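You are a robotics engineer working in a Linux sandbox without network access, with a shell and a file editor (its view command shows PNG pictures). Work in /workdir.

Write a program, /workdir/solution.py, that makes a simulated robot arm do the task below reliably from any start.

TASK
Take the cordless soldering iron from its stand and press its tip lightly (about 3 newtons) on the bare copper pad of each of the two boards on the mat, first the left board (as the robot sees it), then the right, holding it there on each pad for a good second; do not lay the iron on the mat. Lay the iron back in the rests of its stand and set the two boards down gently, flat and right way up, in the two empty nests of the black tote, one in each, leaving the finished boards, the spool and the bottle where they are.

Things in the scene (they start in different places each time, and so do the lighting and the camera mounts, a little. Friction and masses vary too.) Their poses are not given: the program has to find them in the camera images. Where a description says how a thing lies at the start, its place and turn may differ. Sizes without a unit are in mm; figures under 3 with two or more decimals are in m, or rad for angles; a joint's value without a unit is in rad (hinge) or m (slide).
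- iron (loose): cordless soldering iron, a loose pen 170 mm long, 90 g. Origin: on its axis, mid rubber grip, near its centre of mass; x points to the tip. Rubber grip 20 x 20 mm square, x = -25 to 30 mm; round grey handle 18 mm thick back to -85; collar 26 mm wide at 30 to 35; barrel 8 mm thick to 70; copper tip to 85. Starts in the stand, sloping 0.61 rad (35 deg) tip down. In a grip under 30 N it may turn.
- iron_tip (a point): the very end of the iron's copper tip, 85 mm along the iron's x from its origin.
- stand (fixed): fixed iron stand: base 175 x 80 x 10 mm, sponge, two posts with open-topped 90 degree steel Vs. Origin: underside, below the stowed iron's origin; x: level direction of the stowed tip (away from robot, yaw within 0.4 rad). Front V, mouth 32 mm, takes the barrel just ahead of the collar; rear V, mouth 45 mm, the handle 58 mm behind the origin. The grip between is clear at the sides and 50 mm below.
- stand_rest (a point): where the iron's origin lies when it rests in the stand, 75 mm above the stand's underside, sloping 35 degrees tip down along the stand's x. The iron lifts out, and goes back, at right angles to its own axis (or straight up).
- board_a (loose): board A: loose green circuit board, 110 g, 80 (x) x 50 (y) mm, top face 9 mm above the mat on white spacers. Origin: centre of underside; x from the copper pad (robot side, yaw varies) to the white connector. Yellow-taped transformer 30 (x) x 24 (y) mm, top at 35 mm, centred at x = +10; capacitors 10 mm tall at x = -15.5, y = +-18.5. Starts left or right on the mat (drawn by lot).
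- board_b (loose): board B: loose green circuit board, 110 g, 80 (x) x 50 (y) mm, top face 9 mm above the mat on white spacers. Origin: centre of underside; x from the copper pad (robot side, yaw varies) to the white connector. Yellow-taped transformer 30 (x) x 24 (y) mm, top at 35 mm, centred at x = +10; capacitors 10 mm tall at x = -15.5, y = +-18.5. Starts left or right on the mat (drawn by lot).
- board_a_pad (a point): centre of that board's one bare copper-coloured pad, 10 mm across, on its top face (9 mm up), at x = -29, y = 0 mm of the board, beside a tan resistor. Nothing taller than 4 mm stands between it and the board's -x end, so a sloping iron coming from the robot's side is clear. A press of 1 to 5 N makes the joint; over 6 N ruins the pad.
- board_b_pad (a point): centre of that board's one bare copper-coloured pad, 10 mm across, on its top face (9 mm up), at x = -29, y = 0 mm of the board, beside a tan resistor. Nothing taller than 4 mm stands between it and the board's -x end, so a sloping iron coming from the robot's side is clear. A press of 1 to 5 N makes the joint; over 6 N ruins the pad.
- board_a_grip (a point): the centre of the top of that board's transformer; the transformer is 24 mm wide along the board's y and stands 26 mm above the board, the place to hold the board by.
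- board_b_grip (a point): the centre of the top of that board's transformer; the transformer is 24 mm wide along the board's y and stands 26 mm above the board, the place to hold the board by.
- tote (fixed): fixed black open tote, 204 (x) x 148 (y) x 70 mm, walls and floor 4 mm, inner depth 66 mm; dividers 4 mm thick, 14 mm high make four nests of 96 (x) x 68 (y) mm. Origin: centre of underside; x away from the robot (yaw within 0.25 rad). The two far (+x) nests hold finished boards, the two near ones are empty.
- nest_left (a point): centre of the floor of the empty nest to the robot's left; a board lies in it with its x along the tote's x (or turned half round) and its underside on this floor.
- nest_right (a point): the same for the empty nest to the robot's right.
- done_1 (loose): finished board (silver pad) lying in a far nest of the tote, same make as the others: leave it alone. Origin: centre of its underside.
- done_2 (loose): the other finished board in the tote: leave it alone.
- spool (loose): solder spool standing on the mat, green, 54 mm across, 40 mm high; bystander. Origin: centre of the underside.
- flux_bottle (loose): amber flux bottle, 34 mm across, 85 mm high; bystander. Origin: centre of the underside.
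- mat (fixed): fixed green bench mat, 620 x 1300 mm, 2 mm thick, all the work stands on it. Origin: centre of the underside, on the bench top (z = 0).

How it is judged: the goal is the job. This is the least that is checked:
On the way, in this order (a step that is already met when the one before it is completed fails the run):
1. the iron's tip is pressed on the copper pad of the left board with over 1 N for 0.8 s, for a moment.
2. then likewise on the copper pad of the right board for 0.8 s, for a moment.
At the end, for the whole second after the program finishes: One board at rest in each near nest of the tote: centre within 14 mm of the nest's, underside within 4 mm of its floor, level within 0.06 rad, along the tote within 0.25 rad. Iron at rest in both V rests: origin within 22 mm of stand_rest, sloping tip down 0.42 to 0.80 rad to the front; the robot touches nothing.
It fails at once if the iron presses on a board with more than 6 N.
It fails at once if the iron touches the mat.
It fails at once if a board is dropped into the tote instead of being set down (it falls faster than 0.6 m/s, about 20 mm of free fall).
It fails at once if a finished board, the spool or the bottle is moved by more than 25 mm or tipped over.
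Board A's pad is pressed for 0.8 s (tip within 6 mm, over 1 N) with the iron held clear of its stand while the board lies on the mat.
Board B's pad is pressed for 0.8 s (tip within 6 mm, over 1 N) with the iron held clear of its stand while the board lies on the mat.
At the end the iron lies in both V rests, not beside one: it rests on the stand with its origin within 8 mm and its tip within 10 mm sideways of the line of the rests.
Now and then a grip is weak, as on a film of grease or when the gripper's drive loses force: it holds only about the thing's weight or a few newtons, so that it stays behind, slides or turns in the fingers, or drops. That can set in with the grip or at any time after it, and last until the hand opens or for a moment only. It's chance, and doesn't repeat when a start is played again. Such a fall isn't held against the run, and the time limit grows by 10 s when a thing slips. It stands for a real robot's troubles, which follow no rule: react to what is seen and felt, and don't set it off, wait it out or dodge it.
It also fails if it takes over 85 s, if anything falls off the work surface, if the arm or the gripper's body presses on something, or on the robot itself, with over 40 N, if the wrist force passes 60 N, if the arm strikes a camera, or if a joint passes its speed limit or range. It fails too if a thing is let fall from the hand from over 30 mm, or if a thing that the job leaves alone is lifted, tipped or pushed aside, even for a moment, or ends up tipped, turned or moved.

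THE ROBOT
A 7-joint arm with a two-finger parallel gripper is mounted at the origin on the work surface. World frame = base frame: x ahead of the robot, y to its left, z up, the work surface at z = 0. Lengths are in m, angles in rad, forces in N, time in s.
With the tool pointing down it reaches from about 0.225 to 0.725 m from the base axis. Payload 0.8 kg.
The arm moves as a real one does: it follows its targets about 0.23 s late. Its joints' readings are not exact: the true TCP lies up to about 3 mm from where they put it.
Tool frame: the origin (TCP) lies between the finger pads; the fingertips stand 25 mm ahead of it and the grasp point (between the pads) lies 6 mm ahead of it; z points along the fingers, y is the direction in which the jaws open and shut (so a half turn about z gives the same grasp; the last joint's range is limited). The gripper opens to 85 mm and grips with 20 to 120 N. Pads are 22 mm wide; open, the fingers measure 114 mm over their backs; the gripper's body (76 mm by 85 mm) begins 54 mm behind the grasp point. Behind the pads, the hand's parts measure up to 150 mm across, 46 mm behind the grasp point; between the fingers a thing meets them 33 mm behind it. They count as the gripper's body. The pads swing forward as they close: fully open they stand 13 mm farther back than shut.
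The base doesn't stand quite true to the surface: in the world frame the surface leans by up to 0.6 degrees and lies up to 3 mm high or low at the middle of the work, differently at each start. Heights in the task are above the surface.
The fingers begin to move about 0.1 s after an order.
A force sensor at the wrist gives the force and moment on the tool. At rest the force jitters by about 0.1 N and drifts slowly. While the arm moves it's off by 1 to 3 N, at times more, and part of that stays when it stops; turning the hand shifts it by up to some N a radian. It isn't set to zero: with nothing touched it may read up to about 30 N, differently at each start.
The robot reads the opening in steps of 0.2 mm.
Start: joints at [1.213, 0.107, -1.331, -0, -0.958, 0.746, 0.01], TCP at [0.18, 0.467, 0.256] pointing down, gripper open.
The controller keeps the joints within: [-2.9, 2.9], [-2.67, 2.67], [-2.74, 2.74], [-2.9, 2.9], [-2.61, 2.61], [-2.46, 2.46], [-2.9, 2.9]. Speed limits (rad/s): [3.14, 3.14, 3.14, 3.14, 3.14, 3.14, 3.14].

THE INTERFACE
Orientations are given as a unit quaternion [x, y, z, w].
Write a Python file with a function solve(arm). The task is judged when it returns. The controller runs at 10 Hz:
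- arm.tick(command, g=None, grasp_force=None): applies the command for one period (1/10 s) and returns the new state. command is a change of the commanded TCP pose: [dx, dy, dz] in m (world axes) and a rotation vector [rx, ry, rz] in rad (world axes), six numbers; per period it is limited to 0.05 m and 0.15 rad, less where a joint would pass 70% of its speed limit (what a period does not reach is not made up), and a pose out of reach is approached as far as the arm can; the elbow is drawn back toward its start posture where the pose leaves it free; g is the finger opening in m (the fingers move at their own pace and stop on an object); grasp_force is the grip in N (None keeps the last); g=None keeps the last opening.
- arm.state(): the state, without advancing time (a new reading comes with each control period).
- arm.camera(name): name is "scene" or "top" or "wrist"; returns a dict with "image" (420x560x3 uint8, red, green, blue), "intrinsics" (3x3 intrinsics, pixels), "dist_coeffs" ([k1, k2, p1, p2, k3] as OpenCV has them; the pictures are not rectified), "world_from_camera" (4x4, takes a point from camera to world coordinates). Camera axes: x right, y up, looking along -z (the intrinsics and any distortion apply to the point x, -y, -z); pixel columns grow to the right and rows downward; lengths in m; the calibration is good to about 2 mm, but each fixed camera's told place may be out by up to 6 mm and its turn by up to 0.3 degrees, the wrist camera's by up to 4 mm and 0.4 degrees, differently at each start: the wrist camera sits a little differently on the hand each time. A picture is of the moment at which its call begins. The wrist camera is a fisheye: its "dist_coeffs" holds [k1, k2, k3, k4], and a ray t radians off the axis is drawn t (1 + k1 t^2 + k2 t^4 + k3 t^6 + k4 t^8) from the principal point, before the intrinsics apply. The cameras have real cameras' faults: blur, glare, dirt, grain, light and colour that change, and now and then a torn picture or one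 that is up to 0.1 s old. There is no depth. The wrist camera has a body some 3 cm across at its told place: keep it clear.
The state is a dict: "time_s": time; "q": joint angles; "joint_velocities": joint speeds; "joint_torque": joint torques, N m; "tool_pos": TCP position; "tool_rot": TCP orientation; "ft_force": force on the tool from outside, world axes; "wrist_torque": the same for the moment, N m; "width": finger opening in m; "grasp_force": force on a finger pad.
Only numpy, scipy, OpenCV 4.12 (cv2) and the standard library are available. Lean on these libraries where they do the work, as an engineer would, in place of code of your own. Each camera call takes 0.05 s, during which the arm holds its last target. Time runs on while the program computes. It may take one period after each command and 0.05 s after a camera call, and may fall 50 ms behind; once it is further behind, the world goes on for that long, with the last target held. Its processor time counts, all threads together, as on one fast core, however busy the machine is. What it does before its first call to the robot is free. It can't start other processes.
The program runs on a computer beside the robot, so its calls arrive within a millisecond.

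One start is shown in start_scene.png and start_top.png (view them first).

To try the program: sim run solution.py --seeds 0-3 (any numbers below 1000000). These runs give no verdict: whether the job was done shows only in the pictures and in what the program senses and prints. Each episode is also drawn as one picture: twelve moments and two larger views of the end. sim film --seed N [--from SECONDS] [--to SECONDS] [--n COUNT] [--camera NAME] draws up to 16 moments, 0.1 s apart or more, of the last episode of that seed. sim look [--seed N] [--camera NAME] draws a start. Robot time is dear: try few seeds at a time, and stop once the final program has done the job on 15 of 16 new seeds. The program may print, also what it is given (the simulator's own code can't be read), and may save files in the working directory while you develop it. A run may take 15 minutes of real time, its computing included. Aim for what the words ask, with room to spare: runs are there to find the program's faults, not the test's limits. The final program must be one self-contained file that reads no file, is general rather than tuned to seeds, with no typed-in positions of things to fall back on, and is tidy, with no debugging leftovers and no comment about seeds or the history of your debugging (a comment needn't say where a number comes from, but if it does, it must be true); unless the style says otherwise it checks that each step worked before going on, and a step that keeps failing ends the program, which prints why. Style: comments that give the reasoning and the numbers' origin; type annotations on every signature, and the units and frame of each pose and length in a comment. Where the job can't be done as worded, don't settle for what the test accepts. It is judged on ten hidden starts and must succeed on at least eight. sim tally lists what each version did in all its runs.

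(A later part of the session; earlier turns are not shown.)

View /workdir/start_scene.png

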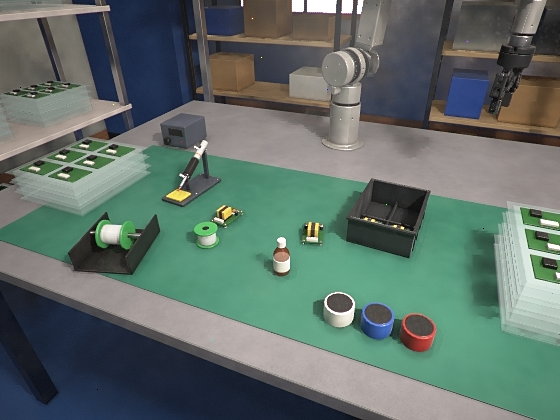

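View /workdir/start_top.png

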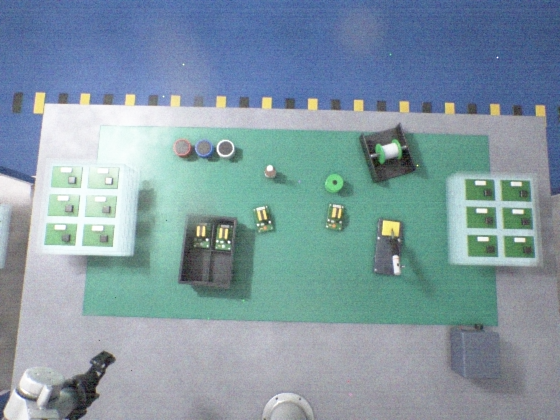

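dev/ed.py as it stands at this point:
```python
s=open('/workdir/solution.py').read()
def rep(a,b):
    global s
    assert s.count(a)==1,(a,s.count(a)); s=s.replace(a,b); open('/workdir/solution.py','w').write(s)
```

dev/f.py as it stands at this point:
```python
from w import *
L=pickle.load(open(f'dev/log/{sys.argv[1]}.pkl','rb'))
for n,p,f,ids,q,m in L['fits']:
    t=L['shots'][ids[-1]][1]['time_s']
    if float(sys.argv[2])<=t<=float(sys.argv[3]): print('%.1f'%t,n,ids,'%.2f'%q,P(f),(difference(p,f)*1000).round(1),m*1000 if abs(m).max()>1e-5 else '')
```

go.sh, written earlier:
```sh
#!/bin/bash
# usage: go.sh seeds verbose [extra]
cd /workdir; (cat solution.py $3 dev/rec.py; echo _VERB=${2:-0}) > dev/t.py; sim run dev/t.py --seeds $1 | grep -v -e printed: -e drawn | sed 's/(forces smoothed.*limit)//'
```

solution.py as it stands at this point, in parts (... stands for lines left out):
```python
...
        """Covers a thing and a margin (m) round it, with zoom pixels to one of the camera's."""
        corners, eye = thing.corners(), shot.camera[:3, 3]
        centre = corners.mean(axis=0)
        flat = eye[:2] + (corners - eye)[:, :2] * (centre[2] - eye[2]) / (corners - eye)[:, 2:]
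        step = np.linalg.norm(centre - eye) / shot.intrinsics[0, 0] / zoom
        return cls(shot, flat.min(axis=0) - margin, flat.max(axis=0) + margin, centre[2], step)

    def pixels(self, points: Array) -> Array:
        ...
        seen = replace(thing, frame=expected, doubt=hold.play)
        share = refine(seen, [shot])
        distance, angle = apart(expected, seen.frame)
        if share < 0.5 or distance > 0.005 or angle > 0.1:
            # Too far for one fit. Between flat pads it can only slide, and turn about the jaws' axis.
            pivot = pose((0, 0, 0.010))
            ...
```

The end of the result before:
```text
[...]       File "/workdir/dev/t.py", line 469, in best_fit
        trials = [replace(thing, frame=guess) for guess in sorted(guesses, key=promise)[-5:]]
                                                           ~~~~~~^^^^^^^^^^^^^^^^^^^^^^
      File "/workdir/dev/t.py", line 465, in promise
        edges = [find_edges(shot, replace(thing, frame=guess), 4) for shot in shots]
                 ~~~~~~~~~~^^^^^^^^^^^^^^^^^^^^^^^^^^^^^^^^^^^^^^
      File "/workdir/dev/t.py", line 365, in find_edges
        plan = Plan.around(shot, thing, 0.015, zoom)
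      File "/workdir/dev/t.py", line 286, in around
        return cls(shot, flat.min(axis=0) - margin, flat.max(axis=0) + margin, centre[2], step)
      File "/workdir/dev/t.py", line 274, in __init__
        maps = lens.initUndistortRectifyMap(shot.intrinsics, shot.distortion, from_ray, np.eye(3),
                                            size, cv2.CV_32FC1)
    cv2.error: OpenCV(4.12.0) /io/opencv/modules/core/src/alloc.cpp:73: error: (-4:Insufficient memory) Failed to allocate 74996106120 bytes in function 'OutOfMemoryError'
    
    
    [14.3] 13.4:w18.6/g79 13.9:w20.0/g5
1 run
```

```bash
cd /workdir; PYTHONPATH=dev python3 - <<'E'
from ed import rep
rep('''(corners - eye)[:, 2:]
''','''(corners - eye)[:, 2:]
        flat = np.clip(flat, centre[:2] - 0.2, centre[:2] + 0.2)  # a corner level with the camera is at infinity
''')
rep('''for turn in hold.grip.turns]
''','''for turn in hold.grip.turns]
            # The gripper's body stops its x axis from pointing back up the fingers by over 0.8 rad.
            guesses = [guess for guess in guesses if guess[:3, 0] @ shot.tool[:3, 2] > -np.sin(0.8)]
''')
E
dev/go.sh 0 0 dev/inj3.py; python3 dev/f.py 8480868 13 34
```

```text
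seed 0: ran (70.2 s, 1.5 s of it while the program computed)
  peaks : {'wrist_N': 15.7, 'joint_speed': 0.44}
    [0.0] key 8480868
    [16.3] INJECT
    [17.9] soldering the left board: the iron is loose in the fingers
    [36.4] left board: held 2.8 N, 0.7 mm from the pad's centre
    [44.4] right board: held 2.7 N, 0.5 mm from the pad's centre
    [49.8] iron: back in its rests
    [60.0] right board: in its nest, 1.6 mm from the centre
    [68.8] left board: in its nest, 1.1 mm from the centre
    [68.8] Done.
    [68.8] 13.6:w18.6/g79 22.7:w31.9/g0 25.6:w21.3/g78 48.5:w34.4/g0 53.4:w29.0/g39 53.5:w28.6/g64 59.0:w41.1/g0 63.0:w29.0/g38 63.0:w28.4/g63 67.8:w41.1/g0
1 run
13.7 iron [6] 0.61 [ 433.5 -222.7   77.1  110.1  610.5    0.4] [ 0.1 -1.1 -0.   0.3  0.   0.3] 
14.5 iron [7] 0.83 [ 432.9 -222.    86.4  112.2  643.7    4. ] [ 0.1 -0.   1.  -3.4 31.7  0.1] 
17.9 iron [8] 0.42 [460.8  86.4 192.8 -53.1 563.4  -0.9] [ -2.2   0.1   2.2  -2.2 -46.7   0.4] 
17.9 iron [8] 0.71 [459.9  86.1 188.3 -53.8  54.9  -1.1] [ -0.3  -0.2   3.2  -3.  -55.2  -0.6] 
17.9 iron [8] 0.72 [460.2  86.1 189.9 -54.2  63.5  -1.1] [ 0.6 -0.3 -1.2  2.8 53.3 -1.1] 
17.9 iron [8] 0.67 [460.4  86.1 190.9 -54.2  97.5  -1.1] [  -0.4   -0.3   -0.3   -6.2 -112.5   -0.9] 
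17.9 iron [8] 0.78 [460.3  86.1 190.2 -54.2  75.5  -1.1] [  0.1  -0.3  -0.9  -2.  -34.6  -1. ] 
17.9 iron [8] 0.74 [459.8  86.1 187.8 -53.9  40.6  -1. ] [ 0.1 -0.3  2.8  1.6 30.4 -0.9] 
19.9 iron [9] 0.75 [ 430.8 -215.6  188.7  103.2  163.2    1.2] [ -0.1  -0.1  -0.4   1.1 -10.6  -0.2] 
22.8 iron [10] 0.45 [ 429.6 -223.1   80.2  100.2  609.1 -149.9] [   1.9   -0.9   -0.9 -126.7  -14.7   79.8] 
22.8 iron [10] 0.47 [ 433.2 -222.4   79.   102.6  605.5  -14.1] [ -0.2  -0.8   1.9 -15.6  -6.7   4.3] 
25.7 iron [11] 0.49 [ 433.2 -222.2   77.7  119.1  609.5    5.5] [ 0.9 -0.6 -0.1  4.6 -0.4  6.4] 
26.4 iron [12] 0.80 [ 433.4 -222.    84.7  124.2  598.2    7. ] [  0.8   0.2  -0.8   2.  -12.6   0.7] 
29.0 iron [13] 0.80 [463.9  86.7 189.  -52.6 591.9   0. ] [  0.8   0.1  -0.5  -0.7 -18.5   0.4] 
29.0 left board [13] 0.75 [561.5  83.9   5.8 -51.6   0.5  -1. ] [-0.5  1.  -0.   0.   0.   1.6] 
30.4 iron [14] 0.75 [464.2  89.2  70.7 -50.8 590.2   0.6] [  0.7   0.1  -0.6  -0.6 -18.6   0.5] 
30.4 left board [14] 0.67 [562.   83.5   5.8 -53.9   0.5  -0.9] [ 0.5 -0.4 -0.   0.2  0.  -2.2]
```

```bash
cd /workdir; sed -i 's/if share < 0.5 or distance > 0.005/if share < 0.58 or distance > 0.005/' solution.py; awk 'length>120{print FILENAME": "FNR": "length}' solution.py; python3 - <<'E'
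import ast
t=ast.parse(open('solution.py').read());src=open('solution.py').read()
import re
for n in ast.walk(t):
    if isinstance(n,ast.FunctionDef):
        if n.returns is None or any(a.annotation is None and a.arg not in('self','cls') for a in n.args.args): print('untyped',n.name)
        if len(re.findall(r'\b'+n.name+r'\b',src))<2: print('unused',n.name)
for w in set(re.findall(r'\b[A-Z][A-Z_]{2,}\b',src)):
    if len(re.findall(r'\b'+w+r'\b',src))<2: print('unused',w)
E
sed -n '1,495p' solution.py
```

```bash
cd /workdir; sed -n '640,1120p' solution.py
```

```text
unused ZYX
unused INTER_AREA
unused TM_CCOEFF_NORMED
"""Solders the pad of each of two boards with a cordless iron, stows the iron and packs the boards.

The top camera finds everything roughly. The wrist camera then fits simple models to the edges in
close pictures, and the force sensor finds the last millimetres. Each step is checked by sight or
by feel; after a slip the thing is looked for again and gripped afresh.

Poses are 4x4 matrices in m. "World" is the robot's base frame; the things' frames are the task's.
"""
from __future__ import annotations

from dataclasses import dataclass, replace
from typing import Any, Callable, Sequence

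import cv2
import numpy as np
from scipy.ndimage import gaussian_filter1d
from scipy.optimize import least_squares
from scipy.spatial.transform import Rotation

Array = np.ndarray
Vector = Sequence[float] | Array
Colour = tuple[int, int, int]
UP = np.array([0.0, 0.0, 1.0])


class Failure(Exception):
    """The job cannot go on; the message says why."""


class Setback(Exception):
    """One try at a step went wrong, and another is worth making; the message says how."""


# ---------------------------------------------------------------- poses

def pose(position: Vector = (0, 0, 0), yaw: float = 0.0, pitch: float = 0.0, roll: float = 0.0) -> Array:
    """4x4 pose from a position (m) and angles (rad) in its parent frame; pitch > 0 dips the x axis."""
    result = np.eye(4)
    result[:3, :3] = Rotation.from_euler("ZYX", [yaw, pitch, roll]).as_matrix()
    result[:3, 3] = position
    return result


def hand_down(position: Vector, yaw: float) -> Array:
    """Tool pose pointing straight down at a position (m, world), its x axis at yaw (rad, world)."""
    return pose(position, yaw, roll=np.pi)


def apply(frame: Array, points: Vector) -> Array:
    """Takes points (m) from a frame into its parent."""
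    return np.asarray(points) @ frame[:3, :3].T + frame[:3, 3]


def shifted(frame: Array, offset: Vector) -> Array:
    """The pose moved by an offset (m, parent frame)."""
    result = frame.copy()
    result[:3, 3] += offset
    return result


def at_height(frame: Array, z: float) -> Array:
    """The pose moved straight up or down to height z (m, world)."""
    return shifted(frame, (z - frame[2, 3]) * UP)


def nudged(frame: Array, step: Array) -> Array:
    """The pose changed by a shift (m) and a rotation vector (rad), both in its own frame."""
    change = np.eye(4)
    change[:3, :3] = cv2.Rodrigues(step[3:])[0]
    change[:3, 3] = step[:3]
    return frame @ change


def difference(start: Array, goal: Array) -> Array:
    """Shift (m) and rotation vector (rad) from one pose to another, in the parent's axes."""
    turn = Rotation.from_matrix(goal[:3, :3] @ start[:3, :3].T)
    return np.r_[goal[:3, 3] - start[:3, 3], turn.as_rotvec()]


def apart(first: Array, second: Array) -> tuple[float, float]:
    """Distance (m) and angle (rad) between two poses in the same frame."""
    change = difference(first, second)
    return float(np.linalg.norm(change[:3])), float(np.linalg.norm(change[3:]))


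def advanced(frame: Array, step: Array) -> Array:
    """The pose changed by a step as difference() gives it (m and rad, parent's axes)."""
    result = shifted(frame, step[:3])
    result[:3, :3] = Rotation.from_rotvec(step[3:]).as_matrix() @ frame[:3, :3]
    return result


def yaw_of(frame: Array) -> float:
    """Heading (rad, parent frame) of the x axis."""
    return float(np.arctan2(frame[1, 0], frame[0, 0]))


def unit(vectors: Array) -> Array:
    """The vectors scaled to length 1."""
    return vectors / (np.linalg.norm(vectors, axis=-1, keepdims=True) + 1e-12)


# ---------------------------------------------------------------- what the things look like

# Typical red, green and blue in the pictures. Only the direction of the contrast between
# neighbours is used, so exposure and colour cast matter little.
MAT, PCB, YELLOW, COPPER = (85, 175, 145), (65, 130, 60), (235, 215, 100), (215, 135, 80)
WHITE, SLATE, DARK, BLACK = (235, 235, 235), (95, 100, 120), (78, 78, 86), (48, 48, 50)
STEEL = (115, 122, 122)


@dataclass(frozen=True)
class Part:
    """A convex piece of one colour: its outline in any view is the hull of its corners."""
    corners: Array  # m, the thing's frame
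    colour: Colour
    sharp: bool = True  # False: it hides what is behind it, but its outline isn't measured


def box(x: Vector, y: Vector, z: Vector, colour: Colour, sharp: bool = True) -> Part:
    """A box from its bounds (mm, the thing's frame); a single z makes it a flat patch."""
    return Part(np.array([(a, b, c) for a in x for b in y for c in z]) / 1000, colour, sharp)


def disc(x: float, y: float, z: Vector, radius: float, colour: Colour, sharp: bool = True) -> Part:
    """An upright cylinder, or with a single z a disc (mm, the thing's frame)."""
    angles = np.linspace(0, 2 * np.pi, 12, endpoint=False)
    corners = [(x + radius * np.cos(a), y + radius * np.sin(a), c) for a in angles for c in z]
    return Part(np.array(corners) / 1000, colour, sharp)


def rod(x: Vector, radii: Vector, colour: Colour, sharp: bool = True) -> Part:
    """A cylinder or cone about the x axis, from its ends and their radii (mm, the thing's frame)."""
    angles = np.linspace(0, 2 * np.pi, 16, endpoint=False)
    corners = [(end, r * np.cos(a), r * np.sin(a)) for a in angles for end, r in zip(x, radii)]
    return Part(np.array(corners) / 1000, colour, sharp)


def placed(parts: list[Part], frame: Array, sharp: bool) -> list[Part]:
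    """One thing's parts as parts of another, in whose frame it has the given pose (m)."""
    return [Part(apply(frame, p.corners), p.colour, p.sharp and sharp) for p in parts]


MAT_TOP = 0.002  # m, world z
IRON_SLOPE = 0.61  # rad, tip down
STOWED = pose((0, 0, 0.075), pitch=IRON_SLOPE)  # the iron at rest; m, stand frame
TIP = np.array([0.085, 0.0, 0.0])  # m, iron frame
PAD = np.array([-0.029, 0.0, 0.009])  # m, board frame
TRANSFORMER_TOP = np.array([0.010, 0.0, 0.035])  # m, board frame
# Half a nest plus half a divider from the middle, on the 4 mm floor: left, right; m, tote frame.
NESTS = (np.array([-0.050, 0.036, 0.004]), np.array([-0.050, -0.036, 0.004]))

# Parts are listed in the order in which they cover each other seen from above. The main sizes are
# the task's; screws, sponge, stripes and small components were measured in wrist pictures.
BOARD = [
    box((-40, 40), (-25, 25), (7.4, 9), PCB),
    disc(-29, 0, (9,), 5, COPPER),
    box((-31, -27), (8.5, 17.5), (9, 12), WHITE, False),
    *[disc(x, y, (10,), 3, WHITE) for x in (-35.5, 35.5) for y in (-20.5, 20.5)],
    box((-19, -13), (1, 11), (9, 11), WHITE, False),
    box((-19, -13), (-13, -2), (9, 11), BLACK, False),
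    *[disc(-15.5, y, (9, 19), 4, BLACK, False) for y in (-18.5, 18.5)],
    *[disc(-15.5, y, (19,), 4, WHITE) for y in (-18.5, 18.5)],
    box((30, 38), (-13, 13), (9, 17), WHITE, False),
    box((-5, 25), (-12, 12), (9, 35), YELLOW),
    box((-5, 25), (-4.5, 4.5), (35,), DARK),
]
IRON = [
    rod((70, 85), (3.2, 0.9), COPPER),
    rod((35, 70), (4, 4), STEEL),
    rod((-85, -25), (9, 9), WHITE),
    rod((-38, -34), (9.2, 9.2), COPPER, False),
    rod((-34, -25), (9, 9), WHITE),
    Part(np.array([(x, a * y, b * z) for x in (-25, 30) for y, z in ((10, 7.5), (7.5, 10))  # bevelled
                   for a in (-1, 1) for b in (-1, 1)]) / 1000, BLACK),
    rod((30, 35), (12.5, 12.5), BLACK),
]
STAND = [
    box((-75, 100), (-40, 40), (0, 10), SLATE),
    *[disc(x, y, (11,), 4, WHITE) for x in (-67, 35) for y in (-33, 33)],
    box((47, 93), (-26, 26), (10, 16), YELLOW),
]
# Room taken by base, rear rest and front rest; for keeping clear, not for seeing.
STAND_BULK = [box((-75, 100), (-40, 40), (0, 10), SLATE), box((-62, -38), (-25, 25), (0, 120), STEEL),
              box((22, 42), (-18, 18), (0, 65), STEEL)]
LOADED_STAND = STAND + placed(IRON, STOWED, True)
TOTE = [
    box((-102, 102), (-74, 74), (0, 70), DARK, False),
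    box((-105, 105), (-77, 77), (67, 70), DARK),
    *[part for y in (-0.036, 0.036) for part in placed(BOARD, pose((0.050, y, 0.004)), False)],
]


@dataclass
class Thing:
    """A model and the current belief of where it is."""
    name: str
    parts: list[Part]
    frame: Array  # m, world
    # Standard deviation of that belief along and about the thing's own axes (m, rad). By default
    # it stands on the mat: within a few mm in height and 0.6 degrees in tilt.
    doubt: Vector = (0.02, 0.02, 0.004, 0.005, 0.005, 0.2)
    behind: Sequence[Thing] = ()  # what it is seen against, other than the mat
    cross_weight: float = 1.0  # how much more its edges across x count: a slender thing has few

    def corners(self) -> Array:
        """All its corners (m, world)."""
        return apply(self.frame, np.vstack([p.corners for p in self.parts]))

    def clearance(self, places: Array) -> Array:
        """Level distance (m) of places (m, world) from its rectangular footprint; 0 inside it."""
        corners = np.vstack([p.corners for p in self.parts])[:, :2]
        local = apply(np.linalg.inv(self.frame), places)[..., :2]
        return np.linalg.norm(local - np.clip(local, corners.min(axis=0), corners.max(axis=0)), axis=-1)

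    def distance(self, points: Array) -> float:
        """Least distance (m) of some points (m, world) from the boxes round its parts."""
        local = apply(np.linalg.inv(self.frame), points)
        return min(np.linalg.norm(local - np.clip(local, p.corners.min(axis=0), p.corners.max(axis=0)), axis=1).min()
                   for p in self.parts)


# ---------------------------------------------------------------- seeing

@dataclass(frozen=True)
class Shot:
    """A picture with its calibration."""
    image: Array
    intrinsics: Array  # pixels
    distortion: Array
    camera: Array  # m, world
    tool: Array  # the TCP at that moment; m, world
    clear: Array  # 1 where the hand doesn't hide the view, else 0

    def remounted(self, offset: Array) -> Shot:
        """The shot with its camera's place corrected by an offset (m, camera frame)."""
        return replace(self, camera=shifted(self.camera, self.camera[:3, :3] @ offset))


def fingertip_z(opening: float) -> float:
    """How far (m) the fingertips stand ahead of the TCP: 25 mm shut, 13 mm less at 85 mm open."""
    return 0.025 - 0.013 * (opening / 0.085) ** 2


def mask_hand(shot: Shot, opening: float) -> None:
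    """Blanks the hand, at an opening (m), in a wrist shot's clear picture."""
    tip, face = fingertip_z(opening), opening / 2
    # Corners as half-width in x, y, z (m, tool frame), about 2 mm generous: pad, links, body.
    pieces = [[(0.013, face + y, tip + z) for y in (-0.002, 0.012) for z in (0.002, -0.040)],
              [(0.020, face + y, tip - 0.044) for y in (0.004, 0.034)] + [(0.020, y, -0.075) for y in (0, 0.068)],
              [(0.038, y, z) for y in (0, 0.043) for z in (-0.078, -0.100)]]
    for piece in pieces:
        for side in (-1, 1):
            corners = [(sign * x, side * y, z) for x, y, z in piece for sign in (-1, 1)]
            rays = apply(np.linalg.inv(shot.camera) @ shot.tool, corners) * (1, -1, -1)
            pixels = cv2.fisheye.distortPoints((rays[:, :2] / rays[:, 2:])[None], shot.intrinsics, shot.distortion)
            cv2.fillConvexPoly(shot.clear, cv2.convexHull(pixels.round().astype(np.int32)), 0)


class Plan:
    """A shot redrawn on a level plane, as a pinhole camera looking straight down would see it.

    Straight edges are straight in it, and a thing's picture moves with the thing. Columns run
    along world x and rows along world y.
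    """

    def __init__(self, shot: Shot, low: Vector, high: Vector, z: float, step: float) -> None:
        """Covers x and y from low to high at height z (m, world), at step m per pixel."""
        self.eye, self.low, self.z, self.step = shot.camera[:3, 3], np.asarray(low), z, step
        size = tuple(int(n) for n in (np.asarray(high) - low) / step)
        to_ray = np.column_stack([(step, 0, 0), (0, step, 0), np.r_[low, z] - self.eye])
        from_ray = np.linalg.inv(np.diag([1.0, -1.0, -1.0]) @ shot.camera[:3, :3].T @ to_ray)
        lens = cv2.fisheye if len(shot.distortion) == 4 else cv2
        maps = lens.initUndistortRectifyMap(shot.intrinsics, shot.distortion, from_ray, np.eye(3),
                                            size, cv2.CV_32FC1)
        self.image = cv2.remap(shot.image, *maps, cv2.INTER_LINEAR).astype(np.float32)
        self.clear = cv2.remap(shot.clear, *maps, cv2.INTER_NEAREST)

    @classmethod
    def around(cls, shot: Shot, thing: Thing, margin: float, zoom: float) -> Plan:
        """Covers a thing and a margin (m) round it, with zoom pixels to one of the camera's."""
        corners, eye = thing.corners(), shot.camera[:3, 3]
        centre = corners.mean(axis=0)
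        flat = eye[:2] + (corners - eye)[:, :2] * (centre[2] - eye[2]) / (corners - eye)[:, 2:]
        flat = np.clip(flat, centre[:2] - 0.2, centre[:2] + 0.2)  # a corner level with the camera is at infinity
        step = np.linalg.norm(centre - eye) / shot.intrinsics[0, 0] / zoom
        return cls(shot, flat.min(axis=0) - margin, flat.max(axis=0) + margin, centre[2], step)

    def pixels(self, points: Array) -> Array:
        """Column and row of points (m, world)."""
        rays = points - self.eye
        return (self.eye[:2] + rays[..., :2] * (self.z - self.eye[2]) / rays[..., 2:] - self.low) / self.step

    def rays(self, pixels: Array) -> Array:
        """Directions (world) from the camera through pixels."""
        return unit(np.c_[self.low + pixels * self.step, np.full(len(pixels), self.z)] - self.eye)

    def outlines(self, thing: Thing) -> list[Array]:
        """For each part the corners (m, world) of its outline in this view, in order."""
        result = []
        for part in thing.parts:
            corners = apply(thing.frame, part.corners)
            hull = cv2.convexHull(self.pixels(corners).astype(np.float32), returnPoints=False)
            result.append(corners[hull.ravel()])
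        return result


def paint(polygons: list[Array], size: Vector) -> Array:
    """Label picture (columns, rows) of convex polygons: 0 is the mat, n the n-th polygon."""
    labels = np.zeros((size[1], size[0]), np.uint8)
    for label, polygon in enumerate(polygons, 1):
        cv2.fillConvexPoly(labels, np.round(polygon * 16).astype(np.int32), label, shift=4)
    return labels


def palette(thing: Thing) -> Array:
    """The colour of each label of paint()."""
    return np.array([MAT] + [p.colour for p in thing.parts], np.float32)


def hues(image: Array) -> Array:
    """The picture with 60% of its grey taken out, as shadows and glare change that the most."""
    return cv2.transform(image, np.eye(3) - 0.6 / 3)


def search(plan: Plan, thing: Thing, turns: Vector,
           allowed: Callable[[Array], Array] | None = None) -> tuple[float, Array]:
    """Slides the thing's picture over the plan at each of some turns (rad) about the vertical.

    allowed says for places (m, world) whether the origin may be there. Returns the best
    correlation and the pose (m, world) that gave it.
    """
    image, best = hues(plan.image), (-1.0, thing.frame)
    for turn in turns:
        trial = replace(thing, frame=advanced(thing.frame, np.array([0, 0, 0, 0, 0, turn])))
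        polygons = [plan.pixels(outline) for outline in plan.outlines(trial)]
        # A border of 4 pixels of mat; painting 3 times as fine gives soft edges like the camera's.
        corner = np.floor(np.vstack(polygons).min(axis=0)) - 4
        size = (np.vstack(polygons).max(axis=0) - corner + 5).astype(int)
        if np.any(size > image.shape[1::-1]):
            continue
        labels = paint([(p - corner) * 3 + 1 for p in polygons], size * 3)
        template = cv2.resize(palette(thing)[labels], tuple(size), interpolation=cv2.INTER_AREA)
        scores = cv2.matchTemplate(image, hues(template), cv2.TM_CCOEFF_NORMED)
        rows, columns = np.nonzero(scores == cv2.dilate(scores, None))
        offsets = np.c_[(np.c_[columns, rows] - corner) * plan.step, np.zeros(len(rows))]
        peaks = scores[rows, columns]
        if allowed:
            peaks = np.where(allowed(trial.frame[:3, 3] + offsets), peaks, -1.0)
        if peaks.max() > best[0]:
            best = float(peaks.max()), shifted(trial.frame, offsets[peaks.argmax()])
    return best


@dataclass
class Edges:
    """Edges of a thing found in a shot: each model point should lie in a plane through the camera."""
    points: Array  # m, the thing's frame
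    normals: Array  # of the planes, world axes
    sought: int  # how many points were looked for


def find_edges(shot: Shot, thing: Thing, reach: float) -> Edges:
    """Looks across the model's visible outlines, reach camera pixels each way, for their contrast."""
    zoom = 2
    plan = Plan.around(shot, thing, 0.015, zoom)
    backdrop = [part for other in thing.behind
                for part in placed(other.parts, np.linalg.inv(thing.frame) @ other.frame, False)]
    thing = replace(thing, parts=backdrop + thing.parts)
    outlines = plan.outlines(thing)
    labels = paint([plan.pixels(outline) for outline in outlines], plan.image.shape[1::-1])

    # One point for every 2.5 camera pixels of outline.
    sharp = [n for n, part in enumerate(thing.parts) if part.sharp]
    starts = np.vstack([outlines[n] for n in sharp])
    spans = np.vstack([np.roll(outlines[n], -1, axis=0) for n in sharp]) - starts
    owners = np.concatenate([np.full(len(outlines[n]), n + 1) for n in sharp])
    flat_spans = plan.pixels(starts + spans) - plan.pixels(starts)
    density = 1 + (thing.cross_weight - 1) * (1 - np.abs(unit(spans) @ thing.frame[:3, 0]))
    ends = np.r_[0, np.cumsum(np.linalg.norm(flat_spans, axis=1) * density)]
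    share, side = np.modf(np.interp(np.arange(zoom, ends[-1], 2.5 * zoom), ends, np.arange(len(ends))))
    side = side.astype(int)
    points, along = starts[side] + share[:, None] * spans[side], unit(flat_spans[side])
    centres, outward = plan.pixels(points), along[:, ::-1] * (1, -1)

    def sample(image: Array, offsets: Array, slide: float, mode: int) -> Array:
        """The image at offsets across the outline and a slide along it (plan pixels)."""
        where = (centres + slide * along)[:, None] + offsets[:, None] * outward[:, None]
        return cv2.remap(image, where.astype(np.float32), None, mode)

    inside, outside = sample(labels, np.array([-1.0, 1.0]) * zoom, 0, cv2.INTER_NEAREST).T
    contrast = palette(thing)[inside] - palette(thing)[outside]
    visible = (inside == owners[side]) & (outside < inside) & (np.linalg.norm(contrast, axis=1) > 40)
    visible &= sample(plan.clear, np.zeros(1), 0, cv2.INTER_NEAREST)[:, 0] > 0
    # A shadow only scales the mat's colour, so edges against the mat mostly ignore that direction.
    mat = unit(np.array(MAT, float))
    contrast[outside == 0] -= 0.75 * np.outer(contrast[outside == 0] @ mat, mat)

    offsets = np.arange(-round(reach * zoom) - 3, round(reach * zoom) + 4, dtype=float)
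    profiles = np.mean([sample(plan.image, offsets, s, cv2.INTER_LINEAR) for s in (-zoom, 0, zoom)], axis=0)
    slopes = -gaussian_filter1d(np.einsum("nsc,nc->ns", profiles, unit(contrast)), 1.0, order=1, mode="nearest")
    nearness = np.exp(-0.5 * (offsets / (reach * zoom)) ** 2)
    peak = (slopes * nearness)[:, 3:-3].argmax(axis=1) + 3
    before, top, after = (slopes[np.arange(len(peak)), peak + n] for n in (-1, 0, 1))
    found = visible & (top > 1) & (top > before) & (top > after)  # under 1 level a pixel is grain
    offset = offsets[peak] + 0.5 * (before - after) / np.minimum(before - 2 * top + after, -1e-6)
    hits = (centres + offset[:, None] * outward)[found]
    normals = unit(np.cross(plan.rays(hits), plan.rays(hits + along[found])))
    return Edges(apply(np.linalg.inv(thing.frame), points[found]), normals, int(visible.sum()))


def misfit(edges: Edges, frame: Array, shot: Shot) -> Array:
    """Distances (pixels) of the model, at a pose (m, world), from the edges found in a shot."""
    rays = unit(apply(frame, edges.points) - shot.camera[:3, 3])
    return shot.intrinsics[0, 0] * np.einsum("nc,nc->n", edges.normals, rays)


def fit(views: list[tuple[Thing, list[Shot]]], reaches: Vector,
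        mount_doubt: float = 1e-6) -> tuple[list[float], Array]:
    """Refines the things' poses, in place, on the edges seen in their wrist shots.

    The edges are sought anew for each of the reaches (pixels).
    With a mount_doubt (m) the camera's place across the hand is fitted too. Returns for each thing
    the share of its outline found within a pixel, and that correction (m, camera frame).
    """
    priors = [thing.frame for thing, _ in views]
    scaled = np.zeros(6 * len(views) + 3)  # the unknowns, each in units of its doubt

    def frame_of(n: int, x: Array) -> Array:
        """Pose (m, world) of the n-th thing."""
        return nudged(priors[n], x[6 * n:6 * n + 6] * views[n][0].doubt)

    def errors_of(n: int, x: Array) -> Array:
        """All misfits (pixels) of the n-th thing."""
        frame = frame_of(n, x)
        return np.concatenate([misfit(e, frame, s.remounted(x[-3:] * mount_doubt))
                               for e, s in zip(edges[n], views[n][1])])

    def residuals(x: Array) -> Array:
        """Misfits and priors. Neighbouring points err together, so the priors weigh double."""
        return np.concatenate([errors_of(n, x) * weights[n] for n in range(len(views))] + [2 * x])

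    for reach in reaches:
        edges = [[find_edges(s.remounted(scaled[-3:] * mount_doubt), thing, reach) for s in shots]
                 for thing, shots in views]
        # Cauchy weights discount false edges; a robust loss in the solver would weaken the priors too.
        for scale in (reach / 2, reach / 3):
            weights = [1 / np.hypot(1, errors_of(n, scaled) / scale) for n in range(len(views))]
            scaled = least_squares(residuals, scaled, method="lm", xtol=1e-2, ftol=1e-2).x
        for n, (thing, _) in enumerate(views):
            thing.frame = frame_of(n, scaled)
    shares = [float(np.sum(np.abs(errors_of(n, scaled)) < 1) / max(1, sum(e.sought for e in edges[n])))
              for n in range(len(views))]
    return shares, scaled[-3:] * mount_doubt


def refine(thing: Thing, shots: list[Shot], reaches: Vector = (4, 2.5, 2)) -> float:
    """Fits one thing in place and returns the share of its outline that was found."""
    return fit([(thing, shots)], reaches)[0][0]


def best_fit(thing: Thing, shots: list[Shot], guesses: list[Array]) -> float:
    """As refine(), from the five most promising of many guesses at the pose (m, world)."""
    def promise(guess: Array) -> float:
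        """Share of the outline that has its edge within 2 pixels at a pose (m, world)."""
        edges = [find_edges(shot, replace(thing, frame=guess), 4) for shot in shots]
        near = sum(np.sum(np.abs(misfit(e, guess, s)) < 2) for e, s in zip(edges, shots))
        return near / (sum(e.sought for e in edges) + 20)  # the 20 counts against a mostly hidden pose

    trials = [replace(thing, frame=guess) for guess in sorted(guesses, key=promise)[-5:]]
    shares = [refine(trial, shots, (6, 4, 2.5, 2)) for trial in trials]
    thing.frame = trials[int(np.argmax(shares))].frame
    return max(shares)


def search_bench(shot: Shot, name: str, parts: list[Part], yaws: Vector, taken: list[Thing],
                 z: float = MAT_TOP) -> tuple[float, Thing]:
    """Finds a thing at height z (m, world) anywhere in reach, off those taken, in a top shot."""
    plan = Plan(shot, (0.22, -0.52), (0.82, 0.52), 0.02, 0.003)  # the camera resolves 3 mm
    thing = Thing(name, parts, pose((*shot.camera[:2, 3], z)))

    def free(places: Array) -> Array:
        """Whether places (m, world) are in reach and not taken."""
        tests = [other.clearance(places) > 0.01 for other in taken]
        return np.all(tests + [np.linalg.norm(places, axis=1) < 0.75], axis=0)

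    _, thing.frame = search(plan, thing, yaws, free)
    # That picture was drawn as seen from straight above; a second search has the true perspective.
    score, thing.frame = search(Plan.around(shot, thing, 0.03, 1.5), thing, np.linspace(-0.2, 0.2, 9))
    return score, thing


# ---------------------------------------------------------------- moving

PERIOD = 0.1  # s, of the controller
```

```text


# ---------------------------------------------------------------- the job

TRIES = 6
# TCP heights (m, world). A held board or tip hangs 43 or 54 mm under the TCP. At CARRY it clears the
# tote's rim (0.072), at HIGH the stand's rear V (0.12), and the fingers the stowed handle (0.135).
HIGH, CARRY = 0.195, 0.145
PRESS = 3.0  # N


@dataclass(frozen=True)
class Grip:
    """How one kind of thing is gripped, and how it can move between the pads."""
    widths: tuple[float, float]  # m, least and most between the pads
    opening: float  # m, for taking it and letting it go
    force: float  # N
    play: Vector  # doubt, as in Thing, when held: the pads leave it free only in their own plane
    turns: Vector  # rad about the jaws' axis at which to look for it after a slip


# The square grip measures 28 mm over its edges if it has rolled, and the press twists it with
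# 3 N x 72 mm. Turning tip down the handle soon meets the palm; tip up it can go far.
IRON_GRIP = Grip((0.020, 0.028), 0.046, 80.0, (0.004, 0.0003, 0.003, 0.002, 0.1, 0.003), np.arange(-0.4, 1.45, 0.1))
# A board hangs under the pads, so it stays nearly level. 6 mm free on each side still fits the tote.
BOARD_GRIP = Grip((0.030, 0.031), 0.042, 60.0, (0.001, 0.004, 0.004, 0.04, 0.01, 0.01), np.arange(-0.3, 0.35, 0.1))

# The hand is upright when the iron slopes as in its stand; the tip then lies almost straight under
# the wrist camera. The pads take it 3 mm toward the handle, which is the end that sinks in a weak
# grip, and 3 mm deeper than the grasp point, as far as the palm safely allows. m, tool frame.
IRON_IN_HAND = pose((0, 0, 0.003), roll=np.pi) @ pose(pitch=IRON_SLOPE) @ pose((0.003, 0, 0))
# The jaws close along the board's length: the knuckles stand 32 mm outside the pads, and the tote's
# wall is 58 mm from the transformer's middle that way but only 34 mm across. With the TCP 8 mm over
# the transformer the pads cover 15 mm of it and stay above the connector. m, board frame.
BOARD_GRASPS = [hand_down(TRANSFORMER_TOP + 0.008 * UP, yaw) for yaw in (np.pi / 2, -np.pi / 2)]

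# Outer corners of fingertips, knuckles, links and body at the iron's opening; m, tool frame.
HAND_BULK = np.array([(a * x, b * y, z) for a in (-1, 0, 1) for b in (-1, -0.5, 0.5, 1) for x, y, z in (
    (0.011, 0.033, 0.021), (0.013, 0.038, -0.005), (0.020, 0.056, -0.027), (0.020, 0.070, -0.065),
    (0.038, 0.043, -0.048), (0.040, 0.043, -0.075), (0.040, 0.043, -0.100))])

LYING_STILL = (0.01, 0.01, 0.0002, 0.002, 0.002, 0.1)  # doubt, as in Thing, once the height is known
SEEN = 0.42  # share of an outline that must be found; a true fit gives 0.5 to 0.9


def most_lean(place: Array) -> float:
    """How far (rad) the hand can lean outward at a place (m, world): the wrist is 0.38 m behind the TCP."""
    return float(np.clip((0.715 - np.linalg.norm(place[:2, 3])) / 0.38, 0.0, 0.5))


def insist(what: str, step: Callable[..., None], *arguments: Any) -> None:
    """Repeats a step until it works; too many setbacks end the job."""
    for _ in range(TRIES):
        try:
            return step(*arguments)
        except Setback as setback:
            print(f"{what}: {setback}")
    raise Failure(f"{what} went wrong {TRIES} times")


@dataclass
class Hold:
    """How a thing sits in the hand."""
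    grip: Grip
    first: Array  # its pose when gripped; m, tool frame
    frame: Array  # its pose as last measured; m, tool frame
    sound: bool = True  # False once it has shown that it should be set down and gripped afresh

    @property
    def slipped(self) -> bool:
        """Whether it has moved, so that its depth in the picture is good to a few mm only."""
        return self.frame is not self.first or not self.sound


class Job:
    """What is known of the bench, and the steps of the work."""

    tote: Thing
    stand: Thing
    iron: Thing
    boards: list[Thing]  # left, right

    def __init__(self, arm: Any) -> None:
        self.robot = Robot(arm)
        self.hold: Hold | None = None
        self.lost: set[str] = set()  # names of things not seen lying still since they were gripped
        self.iron_fell = False  # if so, it may have knocked a board away

    def run(self) -> None:
        """The whole job."""
        insist("finding the things", self.find_things)
        self.survey()
        for board in self.boards:
            insist(f"soldering the {board.name}", self.solder, board)
        insist("stowing the iron", self.put_iron_away)
        for board in reversed(self.boards):  # the right one is nearer to the stand
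            insist(f"packing the {board.name}", self.pack, board)

    # ------------------------------------------------------------ looking

    def find_things(self) -> None:
        """Rough poses, good to about 10 mm, from the top camera while the arm is out of its view."""
        shot, found = self.robot.shoot("top"), []
        for name, parts, most_yaw in (("tote", TOTE, 0.2), ("stand", LOADED_STAND, 0.3),
                                      ("board", BOARD, 0.8), ("board", BOARD, 0.8)):
            score, thing = search_bench(shot, name, parts, np.arange(-most_yaw, most_yaw + 0.1, 0.2), found)
            if score < 0.35:  # true matches give 0.55 to 0.9, and the wrist camera checks them anyway
                raise Setback(f"the top camera shows no {name}")
            found.append(thing)
        self.tote, self.stand, *self.boards = found
        self.sort_boards()

    def sort_boards(self) -> None:
        """Puts the boards in order, and names them, by their world y."""
        self.boards.sort(key=lambda board: -board.frame[1, 3])
        self.boards[0].name, self.boards[1].name = "left board", "right board"

    def look(self, tolerance: float = 0.0015) -> Shot:
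        """A wrist shot once the hand is within a tolerance (m) of rest, so a late picture does no harm."""
        if not self.robot.settle(tolerance) and self.hold is None:
            # A free hand that rests elsewhere shows where the controller's target really is.
            self.robot.target = self.robot.tool
        return self.robot.shoot()

    def inspect(self, thing: Thing, yaw: float, z: float, tolerance: float = 0.001) -> Shot:
        """Measures a thing from above: hand at a yaw (rad) and height z (m, world); tolerance as in look()."""
        # Where the TCP stands from the thing (m, tool frame); the later ones get round a glare spot.
        for offset in ((-0.045, 0, 0), (-0.09, 0.05, 0), (-0.02, -0.06, 0)):
            self.robot.move(hand_down((*thing.frame[:2, 3], z), yaw) @ pose(offset))
            shot, seen = self.look(tolerance), replace(thing)
            _, guess = search(Plan.around(shot, thing, 0.03, 0.8), thing, (-0.06, 0, 0.06))
            if best_fit(seen, [shot], [guess @ pose(yaw=turn) for turn in (-0.05, 0, 0.05)]) > SEEN:
                thing.frame = seen.frame
                return shot
            z = HIGH
            self.robot.rise(z)
        raise Failure(f"the wrist camera cannot make out the {thing.name}")

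    def survey(self) -> None:
        """Measures everything closely, and with it where the wrist camera truly sits.

        Neighbouring views give heights by parallax, and a quarter turn of the hand shows the
        camera's offset across it. Its offset along the fingers stays unknown, but it shifts the
        iron, the boards and the tote alike, so it cancels wherever one is set on another.
        """
        left, right = self.boards
        # The first reading held up to 10 mm of sag, so wait for full rest and take the target anew.
        at_tote = self.inspect(self.tote, np.pi / 2, 0.17, tolerance=0.0)
        across = self.inspect(left, np.pi / 2, 0.125)  # open fingers pass 25 mm over the bottle
        seen_across = left.frame[:2, 3]
        at_left = self.inspect(left, 0.0, 0.125)
        # The offset turned with the hand and the board did not: that gives a first value for it.
        turn = (across.camera - at_left.camera)[:2, :2]
        self.robot.mount = np.r_[np.linalg.solve(turn, left.frame[:2, 3] - seen_across), 0.0]
        left.frame = shifted(left.frame, at_left.camera[:3, :3] @ self.robot.mount)
        across, at_left = across.remounted(self.robot.mount), at_left.remounted(self.robot.mount)
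        at_right = self.inspect(right, 0.0, 0.165)  # from here they rise over the iron's handle
        at_stand = self.inspect(self.stand, yaw_of(self.stand.frame), 0.18)
        self.robot.mount += fit([(left, [across, at_left, at_right]), (right, [at_left, at_right, at_stand]),
                                 (self.stand, [at_right, at_stand])], (5, 3, 2, 1.5), mount_doubt=0.002)[1]
        # The bare rim tells little of the tote's height, but the mat leans too little to matter
        # between it and the nearer board.
        nearer = min(self.boards, key=lambda board: self.tote.clearance(board.frame[:3, 3]))
        self.tote.frame = at_height(self.tote.frame, nearer.frame[2, 3])
        self.tote.doubt = LYING_STILL
        if refine(self.tote, [at_tote.remounted(self.robot.mount)], (8, 6, 4, 3)) < SEEN / 2:
            raise Failure("the tote's rim does not fit the height of the mat")
        self.sort_boards()
        self.stand.parts = STAND
        self.iron = Thing("iron", IRON, self.stand.frame @ STOWED, behind=[self.stand, *self.boards], cross_weight=4)

    # ------------------------------------------------------------ holding

    def close_on(self, thing: Thing, grip: Grip) -> None:
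        """Closes the fingers on a thing, feels that they have it, and notes its pose in the hand."""
        robot, firm = self.robot, 0.7 * grip.force  # a good grip reads within 10% of the order
        robot.grip(0.0, grip.force)
        felt, opening = robot.state["grasp_force"], robot.opening
        missed = not grip.widths[0] - 0.004 < opening < grip.widths[1] + 0.001  # the pads give 1 to 3 mm
        if missed or felt < firm:
            robot.grip(grip.opening, grip.force)
            if missed:
                self.lost.add(thing.name)
            raise Setback(f"the fingers closed to {opening * 1000:.0f} mm with {felt:.0f} N")
        held = np.linalg.inv(robot.tool) @ thing.frame
        self.hold = Hold(grip, held, held)
        robot.firm, robot.faltered = firm, False
        self.lost.add(thing.name)

    def release(self) -> None:
        """Lets go of the held thing."""
        self.robot.grip(self.hold.grip.opening, self.hold.grip.force)
        self.hold = None

    def hand_empty(self) -> bool:
        """Whether the fingers have closed further than the held thing would let them."""
        return self.robot.opening < self.hold.grip.widths[0] - 0.007

    def grip_failing(self) -> bool:
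        """Whether the held thing is gone, or the pads feel that it may go."""
        return self.hand_empty() or self.robot.weak

    def feel_grip(self, thing: Thing) -> None:
        """Notes where the held thing is and whether its grip is weak; calls the step off if it is gone."""
        thing.frame = self.robot.tool @ self.hold.frame
        if self.hand_empty():
            self.hold = None
            raise Setback(f"the {thing.name} slipped out of the fingers")
        self.hold.sound &= not self.robot.weak

    def see_in_hand(self, thing: Thing, shot: Shot) -> None:
        """Measures the held thing in a shot and brings the hold up to date."""
        hold, expected = self.hold, shot.tool @ self.hold.frame
        seen = replace(thing, frame=expected, doubt=hold.grip.play)
        share = refine(seen, [shot])
        distance, angle = apart(expected, seen.frame)
        if share < 0.58 or distance > 0.005 or angle > 0.1:
            # Too far for one fit. Between flat pads it can only slide, and turn about the jaws' axis.
            pivot = pose((0, 0, 0.010))
            guesses = [shot.tool @ pivot @ pose((0, 0, z), pitch=turn) @ np.linalg.inv(pivot) @ hold.first
                       for z in (0, 0.006, 0.012) for turn in hold.grip.turns]
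            # The gripper's body stops its x axis from pointing back up the fingers by over 0.8 rad.
            guesses = [guess for guess in guesses if guess[:3, 0] @ shot.tool[:3, 2] > -np.sin(0.8)]
            other = replace(seen)
            other_share = best_fit(other, [shot], guesses + [seen.frame])
            if other_share > share + 0.08:
                seen, share = other, other_share
                distance, angle = apart(expected, seen.frame)
        thing.frame = seen.frame if share > SEEN else expected
        # A firm grip shows up to 3 mm and 0.04 rad, mostly along the line of sight.
        if share > SEEN and (self.robot.faltered or distance > 0.0035 or angle > 0.05):
            hold.frame = np.linalg.inv(shot.tool) @ seen.frame
        distance, angle = apart(hold.first, hold.frame)
        # Where glare hides the thing, what the pads felt decides.
        hold.sound &= (share > SEEN or not self.robot.faltered) and distance < 0.007 and angle < 0.2
        self.robot.faltered = False

    def try_grip(self, thing: Thing) -> None:
        """Lifts the held thing 10 mm; if it doesn't come along firmly, goes back and lets go."""
        robot, grasp = self.robot, self.robot.target
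        robot.rise(grasp[2, 3] + 0.010)
        shot = self.look(0.003)
        self.feel_grip(thing)
        self.see_in_hand(thing, shot)
        if self.hold.slipped:
            robot.move(grasp, 0.03)
            robot.settle()
            thing.frame = grasp @ self.hold.first
            self.release()
            raise Setback(f"the {thing.name} did not come along firmly")

    # ------------------------------------------------------------ the iron

    def accept_if_stowed(self, frame: Array) -> bool:
        """Whether an iron seen at a pose (m, world) lies in both Vs; if so, notes that it does."""
        rest = self.stand.frame @ STOWED
        off = np.linalg.inv(rest) @ frame
        # The collar stops it going forward, but friction may hold it some way up the slope.
        if not -0.012 < off[0, 3] < 0.005 or np.linalg.norm(off[1:3, 3]) > 0.004 or off[0, 0] < np.cos(0.06):
            return False
        self.iron.frame = rest @ pose((off[0, 3], 0, 0))
        self.lost.discard("iron")
        return True

    def see_iron_in_stand(self) -> bool:
        """Looks, from over the stand, whether the iron lies in both Vs."""
        seen = replace(self.iron, doubt=(0.005, 0.002, 0.001, 0.1, 0.01, 0.02))
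        guesses = [self.stand.frame @ STOWED @ pose((-back, 0, 0)) for back in (0.0, 0.007)]
        return best_fit(seen, [self.look(0.003)], guesses) > SEEN and self.accept_if_stowed(seen.frame)

    def find_iron(self) -> bool:
        """Finds an iron that has left the hand, wherever it fell; True if it lies in its rests."""
        robot, last_seen = self.robot, self.iron.frame
        if self.stand.clearance(last_seen[:3, 3]) == 0 and self.see_iron_in_stand():
            return True
        yaw = float(np.clip(yaw_of(last_seen), -1, 1))
        robot.travel(hand_down(last_seen[:3, 3], yaw) @ pose((-0.07, 0, 0)), HIGH, 0.085)
        first = self.look()
        # Lying on its collar and the end of its handle, its origin is 12 mm up.
        seen = replace(self.iron, frame=pose((*last_seen[:2, 3], self.stand.frame[2, 3] + 0.012)),
                       doubt=(0.01, 0.01, 0.01, 0.3, 0.2, 0.2))
        _, guess = search(Plan.around(first, seen, 0.17, 0.6), seen, np.arange(-np.pi, np.pi, 0.1))
        robot.travel(hand_down(guess[:3, 3], yaw) @ pose((-0.07, -0.08, 0)), HIGH)
        # It may lean on something: try it higher along the first line of sight, and sloping.
        sight = first.camera[:3, 3] - guess[:3, 3]
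        guesses = [shifted(guess, sight * rise / sight[2]) @ pose(pitch=slope)
                   for rise in (0, 0.01, 0.02, 0.035, 0.05) for slope in np.arange(-0.6, 0.9, 0.2)
                   if 0.085 * abs(np.sin(slope)) < rise + 0.012]
        if best_fit(seen, [first, self.look()], guesses + [self.stand.frame @ STOWED]) < SEEN:
            raise Setback("the iron is not to be seen where it fell")
        self.iron.frame = seen.frame
        self.lost.discard("iron")
        stowed = self.accept_if_stowed(seen.frame)
        self.iron_fell |= not stowed
        return stowed

    def fallen_iron_grasp(self) -> Array:
        """TCP pose (m, world) for gripping a fallen iron, as like the usual grip as there is room for."""
        obstacles = [self.tote, replace(self.stand, parts=STAND_BULK), *self.boards]
        choices = []
        for turn in np.linspace(0, 0.6, 5):  # rad; at 0.6 the hand is upright over a level iron
            for along in (0.0, -0.008, 0.012):  # m along the rubber grip
                for short in (0.0, 0.004):  # m higher, to pass over something low
                    grasp = self.iron.frame @ pose((along, 0, 0), pitch=turn) @ np.linalg.inv(IRON_IN_HAND)
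                    # The pads' corners stay 3 mm off the mat, and go little lower than the iron.
                    lowest = apply(grasp, [(x, 0, fingertip_z(0.02)) for x in (-0.011, 0.011)])[:, 2].min()
                    under = max(self.stand.frame[2, 3] + 0.003, self.iron.frame[2, 3] - 0.012)
                    grasp = shifted(grasp, (under - lowest + short) * UP)
                    room = min(thing.distance(apply(grasp, HAND_BULK)) for thing in obstacles)
                    merit = min(room, 0.012) - 0.004 * turn - 0.1 * abs(along) - 0.5 * short
                    choices.append((merit, room, grasp))
        _, room, grasp = max(choices, key=lambda choice: choice[0] + (choice[1] > 0))
        if room == 0:
            raise Failure("the iron fell where the hand has no room to grip it")
        return grasp

    def take_iron(self) -> None:
        """Grips the iron where it lies."""
        robot, iron = self.robot, self.iron
        stowed = self.accept_if_stowed(iron.frame)
        # Its roll is of no account: the tip lies on the axis.
        iron.frame = pose(iron.frame[:3, 3], yaw_of(iron.frame), -np.arcsin(iron.frame[2, 0]))
        grasp = iron.frame @ np.linalg.inv(IRON_IN_HAND) if stowed else self.fallen_iron_grasp()
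        if apart(robot.target, grasp)[0] > 0.02 or robot.opening < IRON_GRIP.opening - 0.002:
            robot.travel(grasp, HIGH, IRON_GRIP.opening)
        robot.descend(grasp)
        self.close_on(iron, IRON_GRIP)
        # The jaws have centred it; this picture is what later ones are compared with.
        shot, seen = robot.shoot(), replace(iron, doubt=(0.0005, 0.003, 0.0005, 0.005, 0.005, 0.02))
        if refine(seen, [shot]) > SEEN:
            self.hold.first = self.hold.frame = np.linalg.inv(shot.tool) @ seen.frame
        if stowed:
            self.try_grip(iron)
        else:
            self.hold.sound = False  # at the fingertips: good only for taking it back to the stand

    def check_iron(self, tolerance: float) -> Shot:
        """A shot as from look(); calls the step off unless the iron is held well enough to press with."""
        self.feel_grip(self.iron)
        if self.hold.sound:
            shot = self.look(tolerance)
            self.feel_grip(self.iron)
            self.see_in_hand(self.iron, shot)
            if self.hold.sound:
                return shot
        raise Setback("the iron is loose in the fingers")

    def pressing_pose(self, board: Thing) -> Array:
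        """TCP pose (m, world) with the tip on the pad, from the board's clear end and off its neighbours."""
        neighbours = [t for t in (self.tote, self.stand, *self.boards) if t is not board]

        def on_pad(swing: float) -> Array:
            """The iron's pose (m, world), swung by an angle (rad) off the board's axis."""
            return pose(apply(board.frame, PAD), yaw_of(board.frame) + swing, IRON_SLOPE) @ pose(-TIP)

        def merit(swing: float) -> float:
            """Room (m) round fingers and handle, up to an ample 50 mm, less a little for swinging."""
            places = apply(on_pad(swing), [(0, 0, 0), (-0.04, 0, 0)])
            return min(0.05, *(t.clearance(places).min() for t in neighbours)) - 0.01 * abs(swing)

        return on_pad(max(np.linspace(-0.6, 0.6, 13), key=merit)) @ np.linalg.inv(self.hold.frame)

    def press(self, floor: float) -> float:
        """Lowers the tip on to the pad, holds 3 N for 1.3 s, and returns the mean force (N).

        The TCP goes no lower than floor (m, world). Arm, grip and board give about 4 N per mm, so
        stopping from 6 mm/s stays under 3 N, and a gain of 0.05 mm per newton and period settles
        in half a second despite the arm's lag.
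        """
        robot = self.robot
        robot.step()
        free, steady, touching = [robot.lift] * 3, [], False
        for _ in range(90):
            if not touching:  # the offset wanders, so follow it, leaving out what may be first contact
                zero = float(np.median(free[-8:-2]))
                free.append(robot.lift)
            force, z = robot.lift - zero, robot.target[2, 3]
            steady = steady + [force] if PRESS - 0.6 < force < PRESS + 1.5 else []
            if len(steady) > 13:
                return float(np.mean(steady))
            if z < floor or self.grip_failing():
                break
            if touching:
                z += 0.00005 * (force - PRESS) + (0.0002 if force > 4.5 else 0.0)
            elif force > 0.7:  # 7 times the jitter; the target is 1.4 mm ahead, so take most of that back
                touching, z = True, robot.tool[2, 3] - 0.0004
            else:
                z -= 0.0006
            if force > 1.5:  # surely on the pad: sinking 2.5 mm more means that the grip gives way
                floor = max(floor, robot.tool[2, 3] - 0.0025)
            robot.step(at_height(robot.target, z))
        self.feel_grip(self.iron)
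        self.hold.sound = False
        raise Setback("the force on the tip would not hold")

    def tip_to_pad(self, board: Thing, shot: Shot) -> Array:
        """Level way (m, world) from the tip, as last measured, to the pad as a shot shows it."""
        self.see_board(board, shot)
        return (apply(board.frame, PAD) - apply(self.iron.frame, TIP))[:2]

    def solder(self, board: Thing) -> None:
        """Presses the tip on a board's pad, first gripping the iron afresh if need be."""
        robot = self.robot
        z = CARRY  # enough from board to board
        if not (self.hold and self.hold.sound):
            if self.hold:
                self.lay_iron_down()
            if "iron" in self.lost:
                self.find_iron()
            self.take_iron()
            if not self.hold.sound:
                raise Setback("the iron is picked up, but must go by way of its stand")
            z = HIGH
        robot.travel(self.pressing_pose(board), z, stop=self.grip_failing)
        # Glare may hide the board; the survey's pose then stands unless something fell near it.
        if not self.see_board(board, self.check_iron(0.004)) and self.iron_fell:
            raise Setback(f"the {board.name} is no longer where it was")
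        goal = self.pressing_pose(board)
        gap = 0.012 if self.hold.slipped else 0.007  # m; the survey's heights are good to about 2 mm
        if not robot.descend(shifted(goal, gap * UP), stop=lambda: robot.faltered):
            raise Setback("the grip faltered on the way down")
        # Tip and pad are measured in one picture, so the camera's own errors cancel.
        aim = self.tip_to_pad(board, self.check_iron(0.0015))
        robot.move(shifted(robot.target, (*aim, 0)), 0.02)
        force = self.press(goal[2, 3] - gap - 0.002)
        shot = robot.shoot()
        robot.move(shifted(robot.target, 0.002 * UP), 0.007)  # ease off, so as not to drag the board
        robot.rise(CARRY, stop=self.hand_empty)
        self.see_in_hand(self.iron, shot)
        miss = np.linalg.norm(self.tip_to_pad(board, shot))
        if miss > 0.004:  # the pad's radius is 5 mm
            raise Setback(f"the tip stood {miss * 1000:.1f} mm off the pad's centre")
        print(f"{board.name}: held {force:.1f} N, {miss * 1000:.1f} mm from the pad's centre")

    def stowing_pose(self) -> Array:
        """TCP pose (m, world) that puts the held iron in the Vs, its collar just short of the front one."""
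        held = self.hold.frame
        rest = self.stand.frame @ STOWED @ pose((-0.004 if self.hold.slipped else -0.0015, 0, 0))
        # The hand leans to make up a turn in the fingers; the Vs turn the iron the rest of the way.
        lean = np.clip(IRON_SLOPE - np.arctan2(held[2, 0], held[0, 0]), -0.4, most_lean(rest))
        tool = pose(rest[:3, 3], yaw_of(rest), float(lean), np.pi)
        return tool @ pose(-held[:3, 3])

    def lay_iron_down(self) -> None:
        """Lowers the iron into the Vs until they carry it, and lets go."""
        robot, hold = self.robot, self.hold
        self.feel_grip(self.iron)
        robot.travel(self.stowing_pose(), HIGH, stop=self.hand_empty)
        self.feel_grip(self.iron)
        self.see_in_hand(self.iron, self.look(0.01))
        goal = self.stowing_pose()
        # The rear V, 58 mm back, meets an iron that still lies tip-up early.
        askew = abs(np.arcsin(-(goal @ hold.frame)[2, 0]) - IRON_SLOPE)
        gap = (0.010 if hold.slipped else 0.003) + 0.058 * askew
        robot.descend(shifted(goal, gap * UP), stop=self.hand_empty)
        self.feel_grip(self.iron)
        if askew > 0.1:
            robot.grip(0.0, 20.0)  # the lightest grip, in which it can turn
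        touched = robot.touch_down(gap + 0.007, 14.0 if askew > 0.1 else 1.5, 0.015 if hold.slipped else 0.008)
        # A loose iron may slide instead of pushing back; a firm one that meets nothing has missed the Vs.
        if not touched and not hold.slipped:
            hold.sound = False
            raise Setback("the iron did not meet the rests")
        self.iron.frame = robot.tool @ hold.frame
        self.release()

    def put_iron_away(self) -> None:
        """Leaves the iron in its stand, and sees from above that it lies there."""
        stowed = self.hold is None and self.find_iron()
        if not stowed:
            if self.hold is None:
                self.take_iron()
            self.lay_iron_down()
        self.robot.rise(HIGH)
        if not stowed and not self.see_iron_in_stand():
            raise Setback("the iron does not lie in both rests")
        print("iron: back in its rests")

    # ------------------------------------------------------------ the boards

    def see_board(self, board: Thing, shot: Shot) -> bool:
```

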